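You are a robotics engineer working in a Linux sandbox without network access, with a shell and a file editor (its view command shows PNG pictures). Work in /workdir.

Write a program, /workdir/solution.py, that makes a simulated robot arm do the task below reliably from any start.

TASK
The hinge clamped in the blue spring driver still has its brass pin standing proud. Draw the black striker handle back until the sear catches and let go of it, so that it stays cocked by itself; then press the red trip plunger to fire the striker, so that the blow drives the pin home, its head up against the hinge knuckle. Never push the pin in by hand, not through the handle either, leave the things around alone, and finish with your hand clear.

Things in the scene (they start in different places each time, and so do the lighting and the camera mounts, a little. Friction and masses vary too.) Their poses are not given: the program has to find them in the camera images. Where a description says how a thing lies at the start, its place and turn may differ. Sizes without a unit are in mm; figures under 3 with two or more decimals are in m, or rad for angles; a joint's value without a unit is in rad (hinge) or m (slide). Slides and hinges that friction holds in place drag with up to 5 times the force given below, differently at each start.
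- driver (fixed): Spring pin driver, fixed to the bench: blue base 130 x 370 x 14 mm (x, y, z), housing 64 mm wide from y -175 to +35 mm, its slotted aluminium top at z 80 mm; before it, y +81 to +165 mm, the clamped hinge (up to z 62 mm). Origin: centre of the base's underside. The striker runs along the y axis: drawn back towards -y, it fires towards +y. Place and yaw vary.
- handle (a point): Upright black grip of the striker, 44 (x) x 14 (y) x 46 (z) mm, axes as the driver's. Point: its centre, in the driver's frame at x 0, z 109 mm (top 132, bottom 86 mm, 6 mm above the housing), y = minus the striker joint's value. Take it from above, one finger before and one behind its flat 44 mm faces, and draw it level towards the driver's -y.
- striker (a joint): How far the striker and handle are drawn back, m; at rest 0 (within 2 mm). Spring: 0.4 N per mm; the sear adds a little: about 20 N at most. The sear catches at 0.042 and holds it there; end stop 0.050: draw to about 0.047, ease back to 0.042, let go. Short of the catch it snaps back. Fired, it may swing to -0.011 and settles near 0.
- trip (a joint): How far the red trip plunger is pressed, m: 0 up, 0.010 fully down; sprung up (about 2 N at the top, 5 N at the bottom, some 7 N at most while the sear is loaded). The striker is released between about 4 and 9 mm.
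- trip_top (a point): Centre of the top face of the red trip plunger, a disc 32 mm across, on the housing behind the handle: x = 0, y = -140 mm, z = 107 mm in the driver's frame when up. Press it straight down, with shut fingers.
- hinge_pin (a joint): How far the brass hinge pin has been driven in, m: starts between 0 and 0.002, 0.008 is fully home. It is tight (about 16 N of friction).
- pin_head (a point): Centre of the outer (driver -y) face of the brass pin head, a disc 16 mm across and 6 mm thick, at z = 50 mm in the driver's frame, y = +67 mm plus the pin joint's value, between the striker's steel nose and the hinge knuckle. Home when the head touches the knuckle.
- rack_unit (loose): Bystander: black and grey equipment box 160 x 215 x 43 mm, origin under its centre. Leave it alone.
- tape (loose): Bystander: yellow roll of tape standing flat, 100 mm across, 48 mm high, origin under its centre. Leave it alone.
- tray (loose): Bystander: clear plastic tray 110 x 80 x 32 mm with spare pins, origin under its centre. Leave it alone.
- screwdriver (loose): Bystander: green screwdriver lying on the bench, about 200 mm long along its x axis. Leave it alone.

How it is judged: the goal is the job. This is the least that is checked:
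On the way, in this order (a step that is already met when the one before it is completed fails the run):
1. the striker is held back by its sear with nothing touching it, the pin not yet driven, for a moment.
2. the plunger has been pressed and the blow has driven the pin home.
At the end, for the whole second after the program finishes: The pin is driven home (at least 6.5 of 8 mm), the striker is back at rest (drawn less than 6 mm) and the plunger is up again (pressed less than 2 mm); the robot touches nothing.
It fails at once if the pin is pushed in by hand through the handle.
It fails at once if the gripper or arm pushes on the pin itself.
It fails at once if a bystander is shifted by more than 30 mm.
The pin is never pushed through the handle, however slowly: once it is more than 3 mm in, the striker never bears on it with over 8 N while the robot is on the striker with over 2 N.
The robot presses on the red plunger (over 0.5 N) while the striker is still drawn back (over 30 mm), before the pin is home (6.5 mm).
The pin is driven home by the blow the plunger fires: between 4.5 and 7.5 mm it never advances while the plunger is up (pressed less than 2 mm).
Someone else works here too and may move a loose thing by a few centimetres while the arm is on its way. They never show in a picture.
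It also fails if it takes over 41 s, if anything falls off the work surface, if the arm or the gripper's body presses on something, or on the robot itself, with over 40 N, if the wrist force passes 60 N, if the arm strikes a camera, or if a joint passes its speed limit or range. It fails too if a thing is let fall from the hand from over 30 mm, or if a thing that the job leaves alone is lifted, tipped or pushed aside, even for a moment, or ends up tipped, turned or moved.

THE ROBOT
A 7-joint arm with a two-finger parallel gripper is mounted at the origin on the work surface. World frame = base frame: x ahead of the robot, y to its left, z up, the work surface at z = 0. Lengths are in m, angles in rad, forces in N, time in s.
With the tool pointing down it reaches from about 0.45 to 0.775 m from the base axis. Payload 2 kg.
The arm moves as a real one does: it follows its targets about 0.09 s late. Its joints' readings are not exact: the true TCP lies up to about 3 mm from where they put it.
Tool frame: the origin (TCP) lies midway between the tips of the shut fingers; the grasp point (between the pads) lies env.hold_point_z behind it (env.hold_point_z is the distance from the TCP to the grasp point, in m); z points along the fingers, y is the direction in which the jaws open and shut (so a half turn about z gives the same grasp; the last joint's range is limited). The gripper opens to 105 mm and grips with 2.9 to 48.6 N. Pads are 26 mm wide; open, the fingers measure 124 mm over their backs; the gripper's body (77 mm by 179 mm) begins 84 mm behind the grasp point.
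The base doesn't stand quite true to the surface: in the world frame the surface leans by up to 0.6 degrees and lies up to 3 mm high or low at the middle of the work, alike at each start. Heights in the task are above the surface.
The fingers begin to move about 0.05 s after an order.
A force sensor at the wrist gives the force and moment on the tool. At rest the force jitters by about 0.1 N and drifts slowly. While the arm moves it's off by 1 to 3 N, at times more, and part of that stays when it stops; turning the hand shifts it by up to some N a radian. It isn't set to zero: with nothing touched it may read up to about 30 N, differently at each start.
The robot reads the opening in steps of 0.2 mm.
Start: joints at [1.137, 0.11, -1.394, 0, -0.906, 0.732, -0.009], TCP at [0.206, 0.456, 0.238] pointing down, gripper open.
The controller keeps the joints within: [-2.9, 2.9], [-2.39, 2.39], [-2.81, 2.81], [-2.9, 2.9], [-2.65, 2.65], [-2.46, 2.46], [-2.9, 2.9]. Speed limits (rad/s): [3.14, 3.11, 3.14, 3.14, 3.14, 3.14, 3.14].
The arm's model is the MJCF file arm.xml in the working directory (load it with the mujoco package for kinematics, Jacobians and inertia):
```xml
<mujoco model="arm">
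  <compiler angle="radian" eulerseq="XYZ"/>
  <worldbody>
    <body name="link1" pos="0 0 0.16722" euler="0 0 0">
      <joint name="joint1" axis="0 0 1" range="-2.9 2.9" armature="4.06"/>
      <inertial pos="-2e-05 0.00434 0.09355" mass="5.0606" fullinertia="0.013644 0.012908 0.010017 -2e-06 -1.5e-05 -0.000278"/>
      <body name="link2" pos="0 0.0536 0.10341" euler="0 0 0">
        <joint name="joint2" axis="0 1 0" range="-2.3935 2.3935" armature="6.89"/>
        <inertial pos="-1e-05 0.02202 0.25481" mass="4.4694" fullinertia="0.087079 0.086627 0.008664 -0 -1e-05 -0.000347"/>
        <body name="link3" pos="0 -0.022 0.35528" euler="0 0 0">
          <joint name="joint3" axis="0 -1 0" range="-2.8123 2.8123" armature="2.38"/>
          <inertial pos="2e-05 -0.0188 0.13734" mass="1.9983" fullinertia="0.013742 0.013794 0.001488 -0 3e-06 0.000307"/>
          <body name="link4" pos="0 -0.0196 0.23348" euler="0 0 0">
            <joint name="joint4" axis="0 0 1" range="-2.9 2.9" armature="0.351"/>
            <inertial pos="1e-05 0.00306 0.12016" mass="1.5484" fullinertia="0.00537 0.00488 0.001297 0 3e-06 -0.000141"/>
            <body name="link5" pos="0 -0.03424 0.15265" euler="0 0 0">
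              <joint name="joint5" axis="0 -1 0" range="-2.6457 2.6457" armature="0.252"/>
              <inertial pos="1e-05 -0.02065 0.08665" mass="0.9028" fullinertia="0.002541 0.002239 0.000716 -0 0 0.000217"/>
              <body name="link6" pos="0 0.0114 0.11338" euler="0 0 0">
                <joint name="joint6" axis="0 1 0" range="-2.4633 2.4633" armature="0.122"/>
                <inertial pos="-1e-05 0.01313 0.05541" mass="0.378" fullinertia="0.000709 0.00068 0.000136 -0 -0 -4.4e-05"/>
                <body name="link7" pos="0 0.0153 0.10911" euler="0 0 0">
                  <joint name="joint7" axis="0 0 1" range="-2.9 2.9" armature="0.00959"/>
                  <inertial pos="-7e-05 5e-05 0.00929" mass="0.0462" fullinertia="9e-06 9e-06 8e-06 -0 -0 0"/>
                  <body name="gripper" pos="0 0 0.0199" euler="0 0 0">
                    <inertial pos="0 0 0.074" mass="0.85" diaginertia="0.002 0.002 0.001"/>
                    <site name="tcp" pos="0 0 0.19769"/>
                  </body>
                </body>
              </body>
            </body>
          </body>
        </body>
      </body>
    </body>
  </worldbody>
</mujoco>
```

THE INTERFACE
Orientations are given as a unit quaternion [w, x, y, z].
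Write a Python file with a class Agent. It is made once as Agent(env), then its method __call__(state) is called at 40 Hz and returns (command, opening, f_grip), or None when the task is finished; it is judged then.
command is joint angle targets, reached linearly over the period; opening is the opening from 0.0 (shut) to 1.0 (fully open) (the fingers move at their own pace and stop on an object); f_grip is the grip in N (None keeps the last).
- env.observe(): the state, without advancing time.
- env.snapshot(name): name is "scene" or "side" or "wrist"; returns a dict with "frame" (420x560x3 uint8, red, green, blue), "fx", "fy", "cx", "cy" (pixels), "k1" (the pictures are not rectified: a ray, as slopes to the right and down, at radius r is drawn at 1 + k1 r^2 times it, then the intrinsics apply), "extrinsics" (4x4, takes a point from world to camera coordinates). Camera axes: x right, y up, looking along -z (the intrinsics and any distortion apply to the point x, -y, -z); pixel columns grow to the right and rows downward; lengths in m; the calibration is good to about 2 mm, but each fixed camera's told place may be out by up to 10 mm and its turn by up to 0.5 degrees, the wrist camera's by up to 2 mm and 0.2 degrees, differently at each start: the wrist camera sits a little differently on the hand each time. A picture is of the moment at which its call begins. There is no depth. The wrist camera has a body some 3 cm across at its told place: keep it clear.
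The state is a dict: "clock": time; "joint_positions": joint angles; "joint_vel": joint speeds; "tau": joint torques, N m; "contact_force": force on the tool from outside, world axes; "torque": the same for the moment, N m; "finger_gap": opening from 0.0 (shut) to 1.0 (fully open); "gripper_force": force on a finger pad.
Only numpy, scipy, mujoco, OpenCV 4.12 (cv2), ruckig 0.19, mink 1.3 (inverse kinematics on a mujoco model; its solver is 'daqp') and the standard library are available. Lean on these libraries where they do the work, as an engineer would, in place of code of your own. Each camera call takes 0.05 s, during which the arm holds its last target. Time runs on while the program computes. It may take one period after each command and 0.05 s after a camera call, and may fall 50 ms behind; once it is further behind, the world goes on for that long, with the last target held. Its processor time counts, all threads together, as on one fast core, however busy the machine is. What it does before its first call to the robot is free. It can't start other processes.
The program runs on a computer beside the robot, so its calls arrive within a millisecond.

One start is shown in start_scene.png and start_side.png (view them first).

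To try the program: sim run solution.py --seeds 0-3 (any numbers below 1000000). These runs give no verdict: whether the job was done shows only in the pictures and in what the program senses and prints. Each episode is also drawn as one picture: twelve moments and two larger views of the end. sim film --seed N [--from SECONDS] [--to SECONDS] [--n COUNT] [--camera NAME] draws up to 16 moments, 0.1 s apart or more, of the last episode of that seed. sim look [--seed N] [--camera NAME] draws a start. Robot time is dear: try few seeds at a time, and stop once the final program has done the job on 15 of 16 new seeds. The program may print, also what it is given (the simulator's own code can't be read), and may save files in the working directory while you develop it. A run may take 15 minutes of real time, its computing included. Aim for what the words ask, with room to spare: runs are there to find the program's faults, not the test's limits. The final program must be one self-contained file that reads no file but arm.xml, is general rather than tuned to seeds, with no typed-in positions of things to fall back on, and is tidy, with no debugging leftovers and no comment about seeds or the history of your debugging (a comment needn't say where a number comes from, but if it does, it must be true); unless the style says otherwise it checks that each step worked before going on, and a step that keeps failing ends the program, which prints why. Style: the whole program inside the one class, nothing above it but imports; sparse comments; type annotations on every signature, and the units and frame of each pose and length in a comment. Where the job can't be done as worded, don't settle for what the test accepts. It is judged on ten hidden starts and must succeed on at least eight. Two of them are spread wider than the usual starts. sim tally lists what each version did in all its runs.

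View /workdir/start_scene.png

View /workdir/start_side.png

```bash
cd /workdir; ls -la; sim --help; sim run --help; sim look --help; sim film --help; nproc
```

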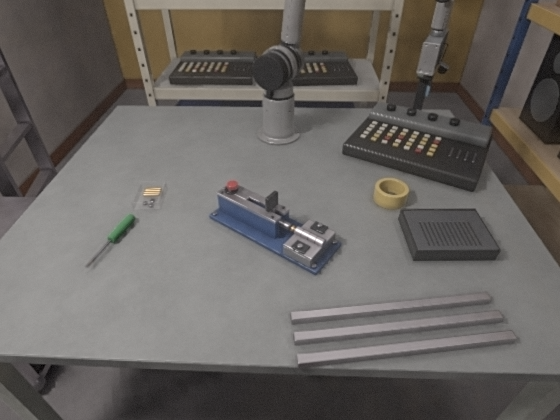

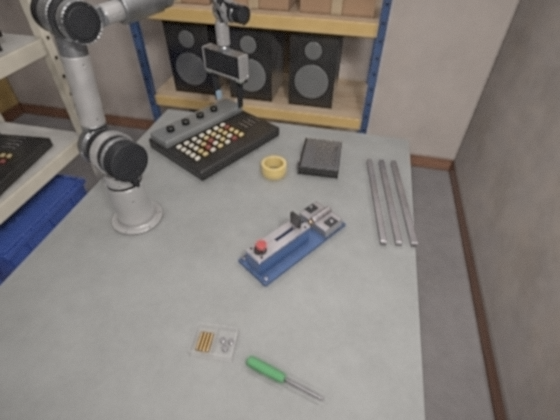

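```text
total 584
drwxr-xr-x  3 agent agent   4096 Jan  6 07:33 .
drwxr-xr-x 23 root  root    4096 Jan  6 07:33 ..
-rw-r--r--  1 agent agent   2399 Jan  1  1970 arm.xml
drwxr-xr-x  2 agent agent   4096 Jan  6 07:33 pics
-rw-r--r--  1 agent agent 297663 Jan  1  1970 start_scene.png
-rw-r--r--  1 agent agent 279925 Jan  1  1970 start_side.png
usage: sim [-h] {run,look,film,tally} ...

positional arguments:
  {run,look,film,tally}

options:
  -h, --help            show this help message and exit
usage: sim run [-h] [--seeds SEEDS] [--film] program

positional arguments:
  program

options:
  -h, --help     show this help message and exit
  --seeds SEEDS
  --film
usage: sim look [-h] [--seed SEED] [--camera CAMERA]

options:
  -h, --help       show this help message and exit
  --seed SEED
  --camera CAMERA
usage: sim film [-h] [--seed SEED] [--from START] [--to STOP] [--n N]
                [--camera CAMERA]

options:
  -h, --help       show this help message and exit
  --seed SEED
  --from START
  --to STOP
  --n N
  --camera CAMERA
4
```

```bash
cd /workdir; for s in 1 2 3 4 5 6 7 8; do sim look --seed $s --camera scene; done; sim look --seed 1 --camera wrist; ls pics; sim tally
```

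```text
picture: /workdir/pics/look_1.png
picture: /workdir/pics/look_2.png
picture: /workdir/pics/look_3.png
picture: /workdir/pics/look_4.png
picture: /workdir/pics/look_5.png
picture: /workdir/pics/look_6.png
picture: /workdir/pics/look_7.png
picture: /workdir/pics/look_8.png
picture: /workdir/pics/look_9.png
look_1.png
look_2.png
look_3.png
look_4.png
look_5.png
look_6.png
look_7.png
look_8.png
look_9.png
no runs yet
```

```bash
cd /workdir; python3 -c "
import cv2,numpy as np
I=[cv2.imread(f'pics/look_{i}.png') for i in range(1,10)]
print([i.shape for i in I])
cv2.imwrite('m.png',np.vstack([np.hstack(I[i:i+3]) for i in (0,3,6)]))"
```

View /workdir/m.png

```text
[(420, 560, 3), (420, 560, 3), (420, 560, 3), (420, 560, 3), (420, 560, 3), (420, 560, 3), (420, 560, 3), (420, 560, 3), (420, 560, 3)]
```

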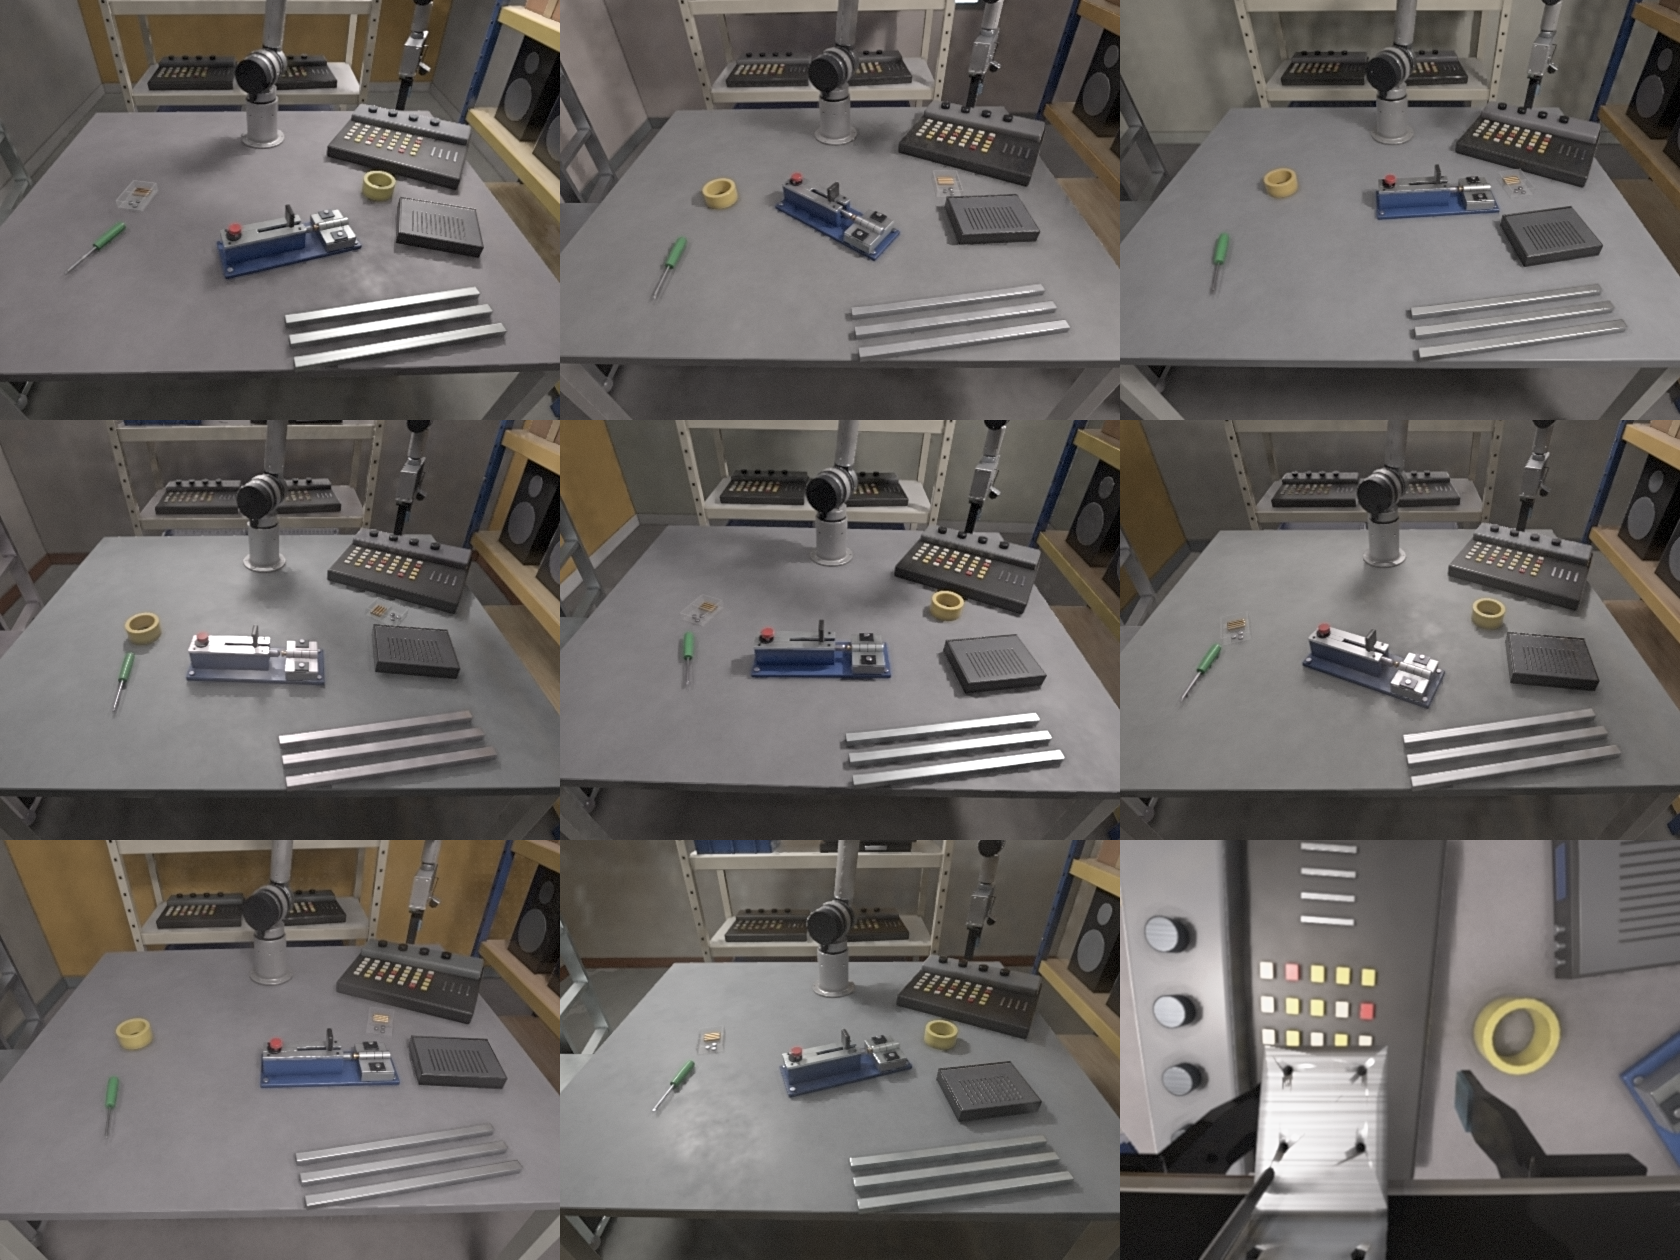

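```bash
cd /workdir; mkdir -p d; cat > p0.py <<'E'
import numpy as np, pickle, mujoco, time
class Agent:
    def __init__(s, env):
        s.env=env
        m=mujoco.MjModel.from_xml_path('arm.xml'); d=mujoco.MjData(m)
        st=env.observe(); print(st, env.hold_point_z, [a for a in dir(env) if a[0]!='_'])
        d.qpos[:]=st['joint_positions']; mujoco.mj_kinematics(m,d)
        T=np.eye(4);T[:3,:3]=d.site_xmat[0].reshape(3,3);T[:3,3]=d.site_xpos[0]
        np.set_printoptions(precision=4,suppress=True)
        print(T)
        o={}
        for n in('scene','side','wrist'):
            c=env.snapshot(n);o[n]=c;print(n,{k:v for k,v in c.items() if k not in('frame','extrinsics')});print(np.linalg.inv(c['extrinsics']))
        print(np.linalg.inv(T)@np.linalg.inv(c['extrinsics']))
        pickle.dump(o,open('d/p0.pkl','wb'))
    def __call__(s,st): return None
E
sim run p0.py --seeds 1
```

View /workdir/pics/look_9.png

```text
seed 1: ran (1.45 s)
  peaks (forces smoothed over 0.04 s; joint_speed as a share of its limit): {'wrist_N': 0.03, 'joint_speed': 0.0}
  printed:
    {'clock': 0.0, 'joint_positions': array([ 1.13710937e+00,  1.10682130e-01, -1.39455207e+00,  5.45156013e-05,
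           -9.06089571e-01,  7.31717605e-01, -8.91542886e-03]), 'joint_vel': array([-0.00102486, -0.0001923 ,  0.00079732,  0.00113874,  0.00129336,
            0.00094372,  0.00019199]), 'tau': array([ -0.13165194, -21.12639045,  17.63877156,  -0.51172738,
             1.4872318 ,   0.02638322,   0.04702146]), 'contact_force': array([ 0.77698459, -4.94952509, -2.24563135]), 'torque': array([ 0.00615264, -0.03497364,  0.06595034]), 'gripper_force': 0.0, 'finger_gap': 0.9995721620079864} 0.0115 ['Unreachable', 'hold_point_z', 'observe', 'snapshot']
    [[-0.4121 -0.9111 -0.0007  0.2059]
     [-0.9111  0.4121 -0.0013  0.4553]
     [ 0.0014  0.0001 -1.      0.2379]
     [ 0.      0.      0.      1.    ]]
    scene {'fx': 374.59982346291787, 'fy': 374.59982346291787, 'cx': 281.78055188407507, 'cy': 201.60821345726367, 'k1': -0.019432301727685033}
    [[ 0.0219 -0.6184  0.7855  1.3281]
     [ 0.9997  0.0029 -0.0256  0.0381]
     [ 0.0136  0.7858  0.6183  0.7136]
     [ 0.      0.      0.      1.    ]]
    side {'fx': 358.4641412725257, 'fy': 358.4641412725257, 'cx': 283.5564150134156, 'cy': 207.88467695171968, 'k1': -0.003394618816130952}
    [[ 0.985  -0.0982  0.1416  0.689 ]
     [ 0.1706  0.6741 -0.7186 -0.7698]
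     [-0.0249  0.732   0.6808  0.8657]
     [ 0.      0.      0.      1.    ]]
    wrist {'fx': 293.03337429502466, 'fy': 293.03337429502466, 'cx': 277.9282127991921, 'cy': 207.4017175822615, 'k1': -0.030201114257292928}
    [[ 0.911   0.401   0.0967  0.248 ]
     [-0.4125  0.8853  0.2147  0.5121]
     [ 0.0005 -0.2355  0.9719  0.4153]
     [ 0.      0.      0.      1.    ]]
    [[ 0.0004 -0.9722 -0.2341 -0.0688]
     [-1.     -0.0005  0.0004 -0.0149]
     [-0.0005  0.2341 -0.9722 -0.1775]
     [ 0.      0.      0.      1.    ]]
1 run
```

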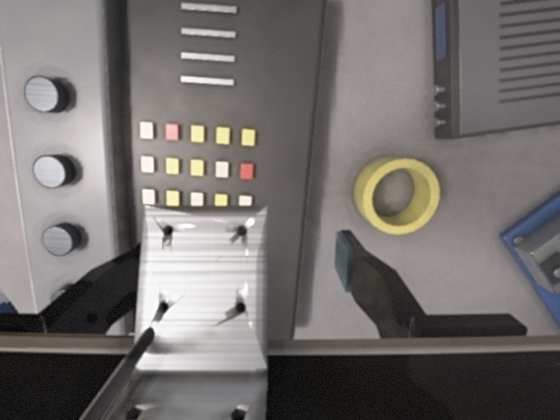

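```bash
cd /workdir; cat > p1.py <<'E'
import numpy as np, pickle, mujoco, time, cv2, mink, ruckig, os
from scipy.spatial.transform import Rotation
class Agent:
    def __init__(s, env):
        s.env=env
        s.model=mujoco.MjModel.from_xml_path('arm.xml')
        s.cfg=mink.Configuration(s.model); s.fk=mink.Configuration(s.model)
        s.task=mink.FrameTask('tcp','site',1.0,0.5); s.post=mink.PostureTask(s.model,1e-3)
        s.st=env.observe(); s.q=np.array(s.st['joint_positions']); s.post.set_target(s.q)
        s.cfg.update(s.q); s.op=1.0; s.log=[]; s.pics=[]
        T=s.cfg.get_transform_frame_to_world('tcp','site').as_matrix()
        s.pose=np.r_[T[:3,3],np.arctan2(-T[0,1],T[1,1])]
        s.g=s.run()
    def __call__(s,st):
        s.st=st
        try: next(s.g)
        except StopIteration:
            pickle.dump((s.pics,s.log),open('d/p1_%d.pkl'%len(os.listdir('d')),'wb')); return None
        s.log.append((st,s.pose.copy()))
        return s.q,s.op,20.
    def ik(s,p):
        R=Rotation.from_euler('z',p[3]).as_matrix()@np.diag([-1.,1,-1])
        s.task.set_target(mink.SE3.from_rotation_and_translation(mink.SO3.from_matrix(R),p[:3]))
        for _ in range(3):
            s.cfg.integrate_inplace(mink.solve_ik(s.cfg,[s.task,s.post],1.,'daqp',damping=1e-4),1.)
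        s.q=s.cfg.q.copy(); s.pose=np.array(p)
    def move(s,goal,v=.4):
        i=ruckig.InputParameter(4); i.current_position=list(s.pose); i.target_position=list(goal)
        i.max_velocity=[v]*3+[1.2]; i.max_acceleration=[1.]*3+[3]; i.max_jerk=[6]*3+[20]; i.synchronization=ruckig.Synchronization.Phase
        t=ruckig.Trajectory(4); ruckig.Ruckig(4).calculate(i,t)
        for k in range(1,int(t.duration*40)+2):
            s.ik(np.array(t.at_time(min(k/40,t.duration))[0])); yield
    def proj(s,c,P):
        E=c['extrinsics']; p=P@E[:3,:3].T+E[:3,3]
        x=p[...,0]/-p[...,2]; y=p[...,1]/p[...,2]; k=1+c['k1']*(x*x+y*y)
        return np.stack([c['cx']+c['fx']*x*k,c['cy']+c['fy']*y*k],-1)
    def snap(s,n):
        c=s.env.snapshot(n); c['name']=n; c['st']=s.env.observe(); c['pose']=s.pose.copy(); s.pics.append(c); return c
    def samp(s,c,img,P):
        u=s.proj(c,P).astype(np.float32); return cv2.remap(img,u[...,0],u[...,1],cv2.INTER_LINEAR)
    def run(s):
        cs=[s.snap(n) for n in('scene','side')]
        X,Y=np.meshgrid(np.arange(.25,.95,.004),np.arange(-.5,.5,.004)); G=np.stack([X,Y,X*0+.103],-1)
        sc=1;B=[]
        for c in cs:
            f=c['frame'].astype(np.float32)+5; r,g,b=f.transpose(2,0,1)
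            red=np.clip((r-np.maximum(g,b))/r-.25,0,1)*(g<1.35*b); B.append(np.clip((b-r)/b*4-.8,0,1))
            sc=sc*cv2.GaussianBlur(s.samp(c,red.astype(np.float32),G),(0,0),2.5)
        p=G.reshape(-1,3)[sc.argmax()]
        A=np.radians(np.arange(-180,180,2.)); L=np.array([(x,y+.14) for x in(-.055,.055) for y in np.linspace(-.175,.07,20)])
        P=np.stack([p[0]+np.outer(np.cos(A),L[:,0])-np.outer(np.sin(A),L[:,1]),p[1]+np.outer(np.sin(A),L[:,0])+np.outer(np.cos(A),L[:,1]),np.full((len(A),len(L)),.014)],-1)
        sco=sum(s.samp(c,b,P).mean(1) for c,b in zip(cs,B)); a=A[sco.argmax()]
        ex=np.array([np.cos(a),np.sin(a),0]);ey=np.array([-ex[1],ex[0],0]); o=p+.14*ey;o[2]=0
        print(o,np.degrees(a),sc.max(),sco.max())
        W=lambda x,y,z:np.r_[o+x*ex+y*ey+[0,0,z],a]
        for w in[(-.075,0,.22),(-.08,-.03,.17),(-.07,.05,.16),(0,0,.16)]:
            yield from s.move(W(*w))
            if w[2]==.17: s.op=.45
            for _ in range(16): yield
            s.snap('wrist'); print(s.st['clock'],np.round(s.q,2))
E
sim run p1.py --seeds 1-4; ls d
cat > show.py <<'E'
import pickle,sys,cv2,numpy as np
rows=[]
for f in sys.argv[1:]:
    p,l=pickle.load(open(f,'rb')); rows.append(np.hstack([c['frame'][...,::-1] for c in p if c['name']=='wrist']))
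cv2.imwrite('m.png',np.vstack(rows))
E
python3 show.py d/p1_*
```

View /workdir/m.png

```text
seed 1: ran (7.0 s)
  peaks (forces smoothed over 0.04 s; joint_speed as a share of its limit): {'wrist_N': 1.28, 'joint_speed': 0.37}
  printed:
    [0.60673762 0.07314791 0.        ] 18.0 0.011027164 0.6630063
    2.1 [ 0.08  0.21 -1.32 -0.   -0.86  0.74 -0.23]
    3.2 [ 0.03  0.24 -1.4  -0.   -0.83  0.66 -0.29]
    4.425 [ 0.18  0.23 -1.44 -0.   -0.83  0.64 -0.14]
    5.65 [ 0.11  0.43 -1.2  -0.   -0.77  0.74 -0.2 ]
seed 2: ran (7.17 s)
  peaks (forces smoothed over 0.04 s; joint_speed as a share of its limit): {'wrist_N': 1.22, 'joint_speed': 0.28}
  printed:
    [0.49844492 0.03380574 0.        ] -22.0 0.0087199565 0.6456011
    2.35 [ 0.13 -0.06 -1.6  -0.   -0.95  0.65  0.52]
    3.45 [ 0.08 -0.09 -1.74 -0.   -0.93  0.56  0.46]
    4.625 [ 0.22  0.05 -1.63 -0.   -0.87  0.58  0.61]
    5.825 [ 0.06  0.14 -1.54 -0.   -0.85  0.61  0.44]
seed 3: ran (6.8 s)
  peaks (forces smoothed over 0.04 s; joint_speed as a share of its limit): {'wrist_N': 1.28, 'joint_speed': 0.32}
  printed:
    [0.44336602 0.13923307 0.        ] 6.000000000000001 0.01622506 0.96336883
    1.925 [ 0.33 -0.17 -1.7  -0.   -0.99  0.63  0.23]
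    3.025 [ 0.26 -0.18 -1.82 -0.   -0.96  0.54  0.15]
    4.25 [ 0.45 -0.09 -1.77 -0.   -0.92  0.55  0.34]
    5.45 [ 0.29  0.05 -1.63 -0.   -0.87  0.58  0.19]
seed 4: ran (7.07 s)
  peaks (forces smoothed over 0.04 s; joint_speed as a share of its limit): {'wrist_N': 1.25, 'joint_speed': 0.36}
  printed:
    [ 0.58688593 -0.00408528  0.        ] -2.0 0.0008550321 0.3327671
    2.225 [-0.01  0.15 -1.4  -0.   -0.88  0.71  0.02]
    3.325 [-0.07  0.16 -1.5  -0.   -0.85  0.63 -0.04]
    4.55 [ 0.08  0.2  -1.48 -0.   -0.84  0.63  0.12]
    5.725 [-0.01  0.37 -1.28 -0.   -0.79  0.71  0.02]
seed 1 drawn, picture: /workdir/pics/film_5_1.png
seed 2 drawn, picture: /workdir/pics/film_5_2.png
seed 3 drawn, picture: /workdir/pics/film_5_3.png
seed 4 drawn, picture: /workdir/pics/film_5_4.png
4 run
p0.pkl
p1_1.pkl
p1_2.pkl
p1_3.pkl
p1_4.pkl
```

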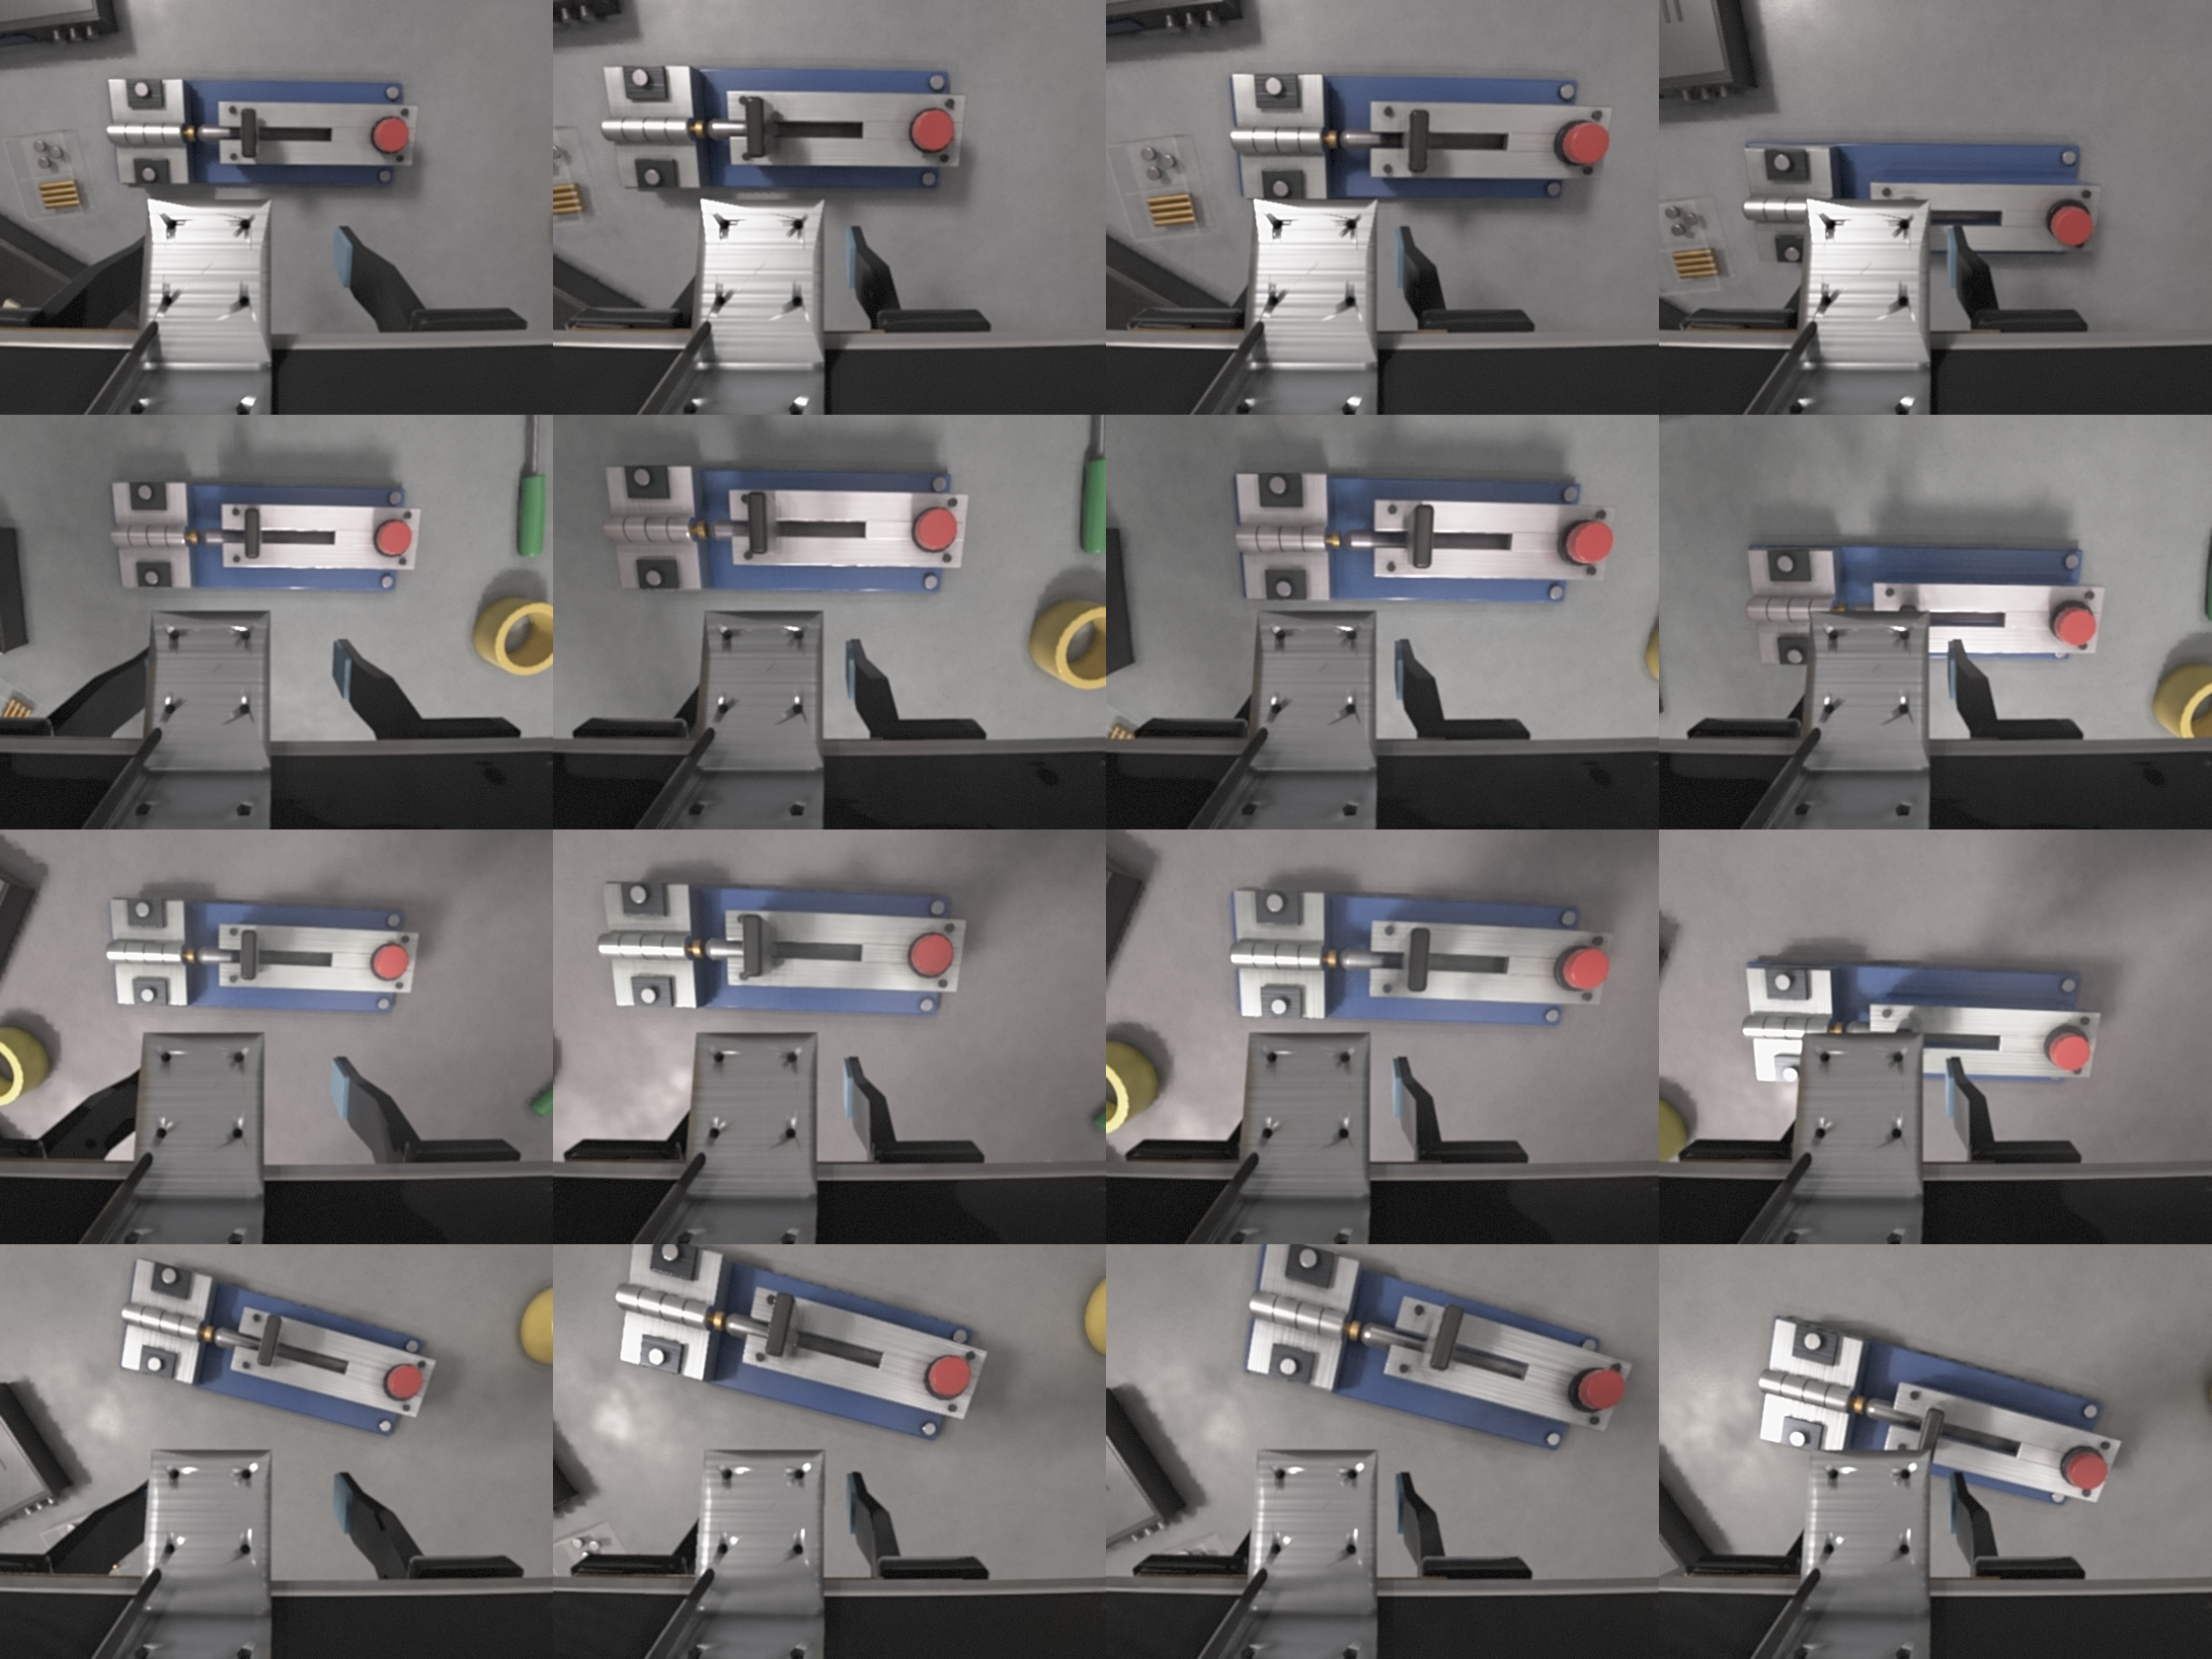

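```bash
cd /workdir; python3 -c "
import pickle,cv2,numpy as np
r=[]
for i in (1,2,3,4):
    p,l=pickle.load(open(f'd/p1_{i}.pkl','rb')); r.append(cv2.resize(p[4]['frame'][20:220,110:530,::-1],None,fx=2.4,fy=2.4,interpolation=cv2.INTER_CUBIC))
    for c in p[2:]: print(np.round(np.linalg.inv(c['extrinsics'])[:3,3]-c['pose'][:3],4))
cv2.imwrite('m.png',np.vstack([np.hstack(r[:2]),np.hstack(r[2:])]))
r=[]
for i in (1,2,3,4):
    p,l=pickle.load(open(f'd/p1_{i}.pkl','rb')); r.append(np.hstack([cv2.resize(c['frame'][140:320,160:420,::-1],None,fx=2.4,fy=2.4,interpolation=cv2.INTER_CUBIC) for c in p[:2]]))
cv2.imwrite('m2.png',np.vstack(r))
"
```

View /workdir/m.png

View /workdir/m2.png

```text
[ 0.0696 -0.0078  0.1775]
[ 0.0704 -0.0075  0.1781]
[ 0.0703 -0.0082  0.1776]
[ 0.07   -0.0068  0.1769]
[ 0.0679 -0.0171  0.1776]
[ 0.0683 -0.0179  0.1771]
[ 0.0683 -0.0172  0.1775]
[ 0.0685 -0.0167  0.1764]
[0.0697 0.0074 0.1776]
[0.0702 0.0063 0.1766]
[0.0701 0.0074 0.1776]
[0.0697 0.0075 0.1785]
[ 0.058  -0.0397  0.1775]
[ 0.0585 -0.0394  0.1777]
[ 0.0581 -0.0403  0.1777]
[ 0.0583 -0.0386  0.1771]
```

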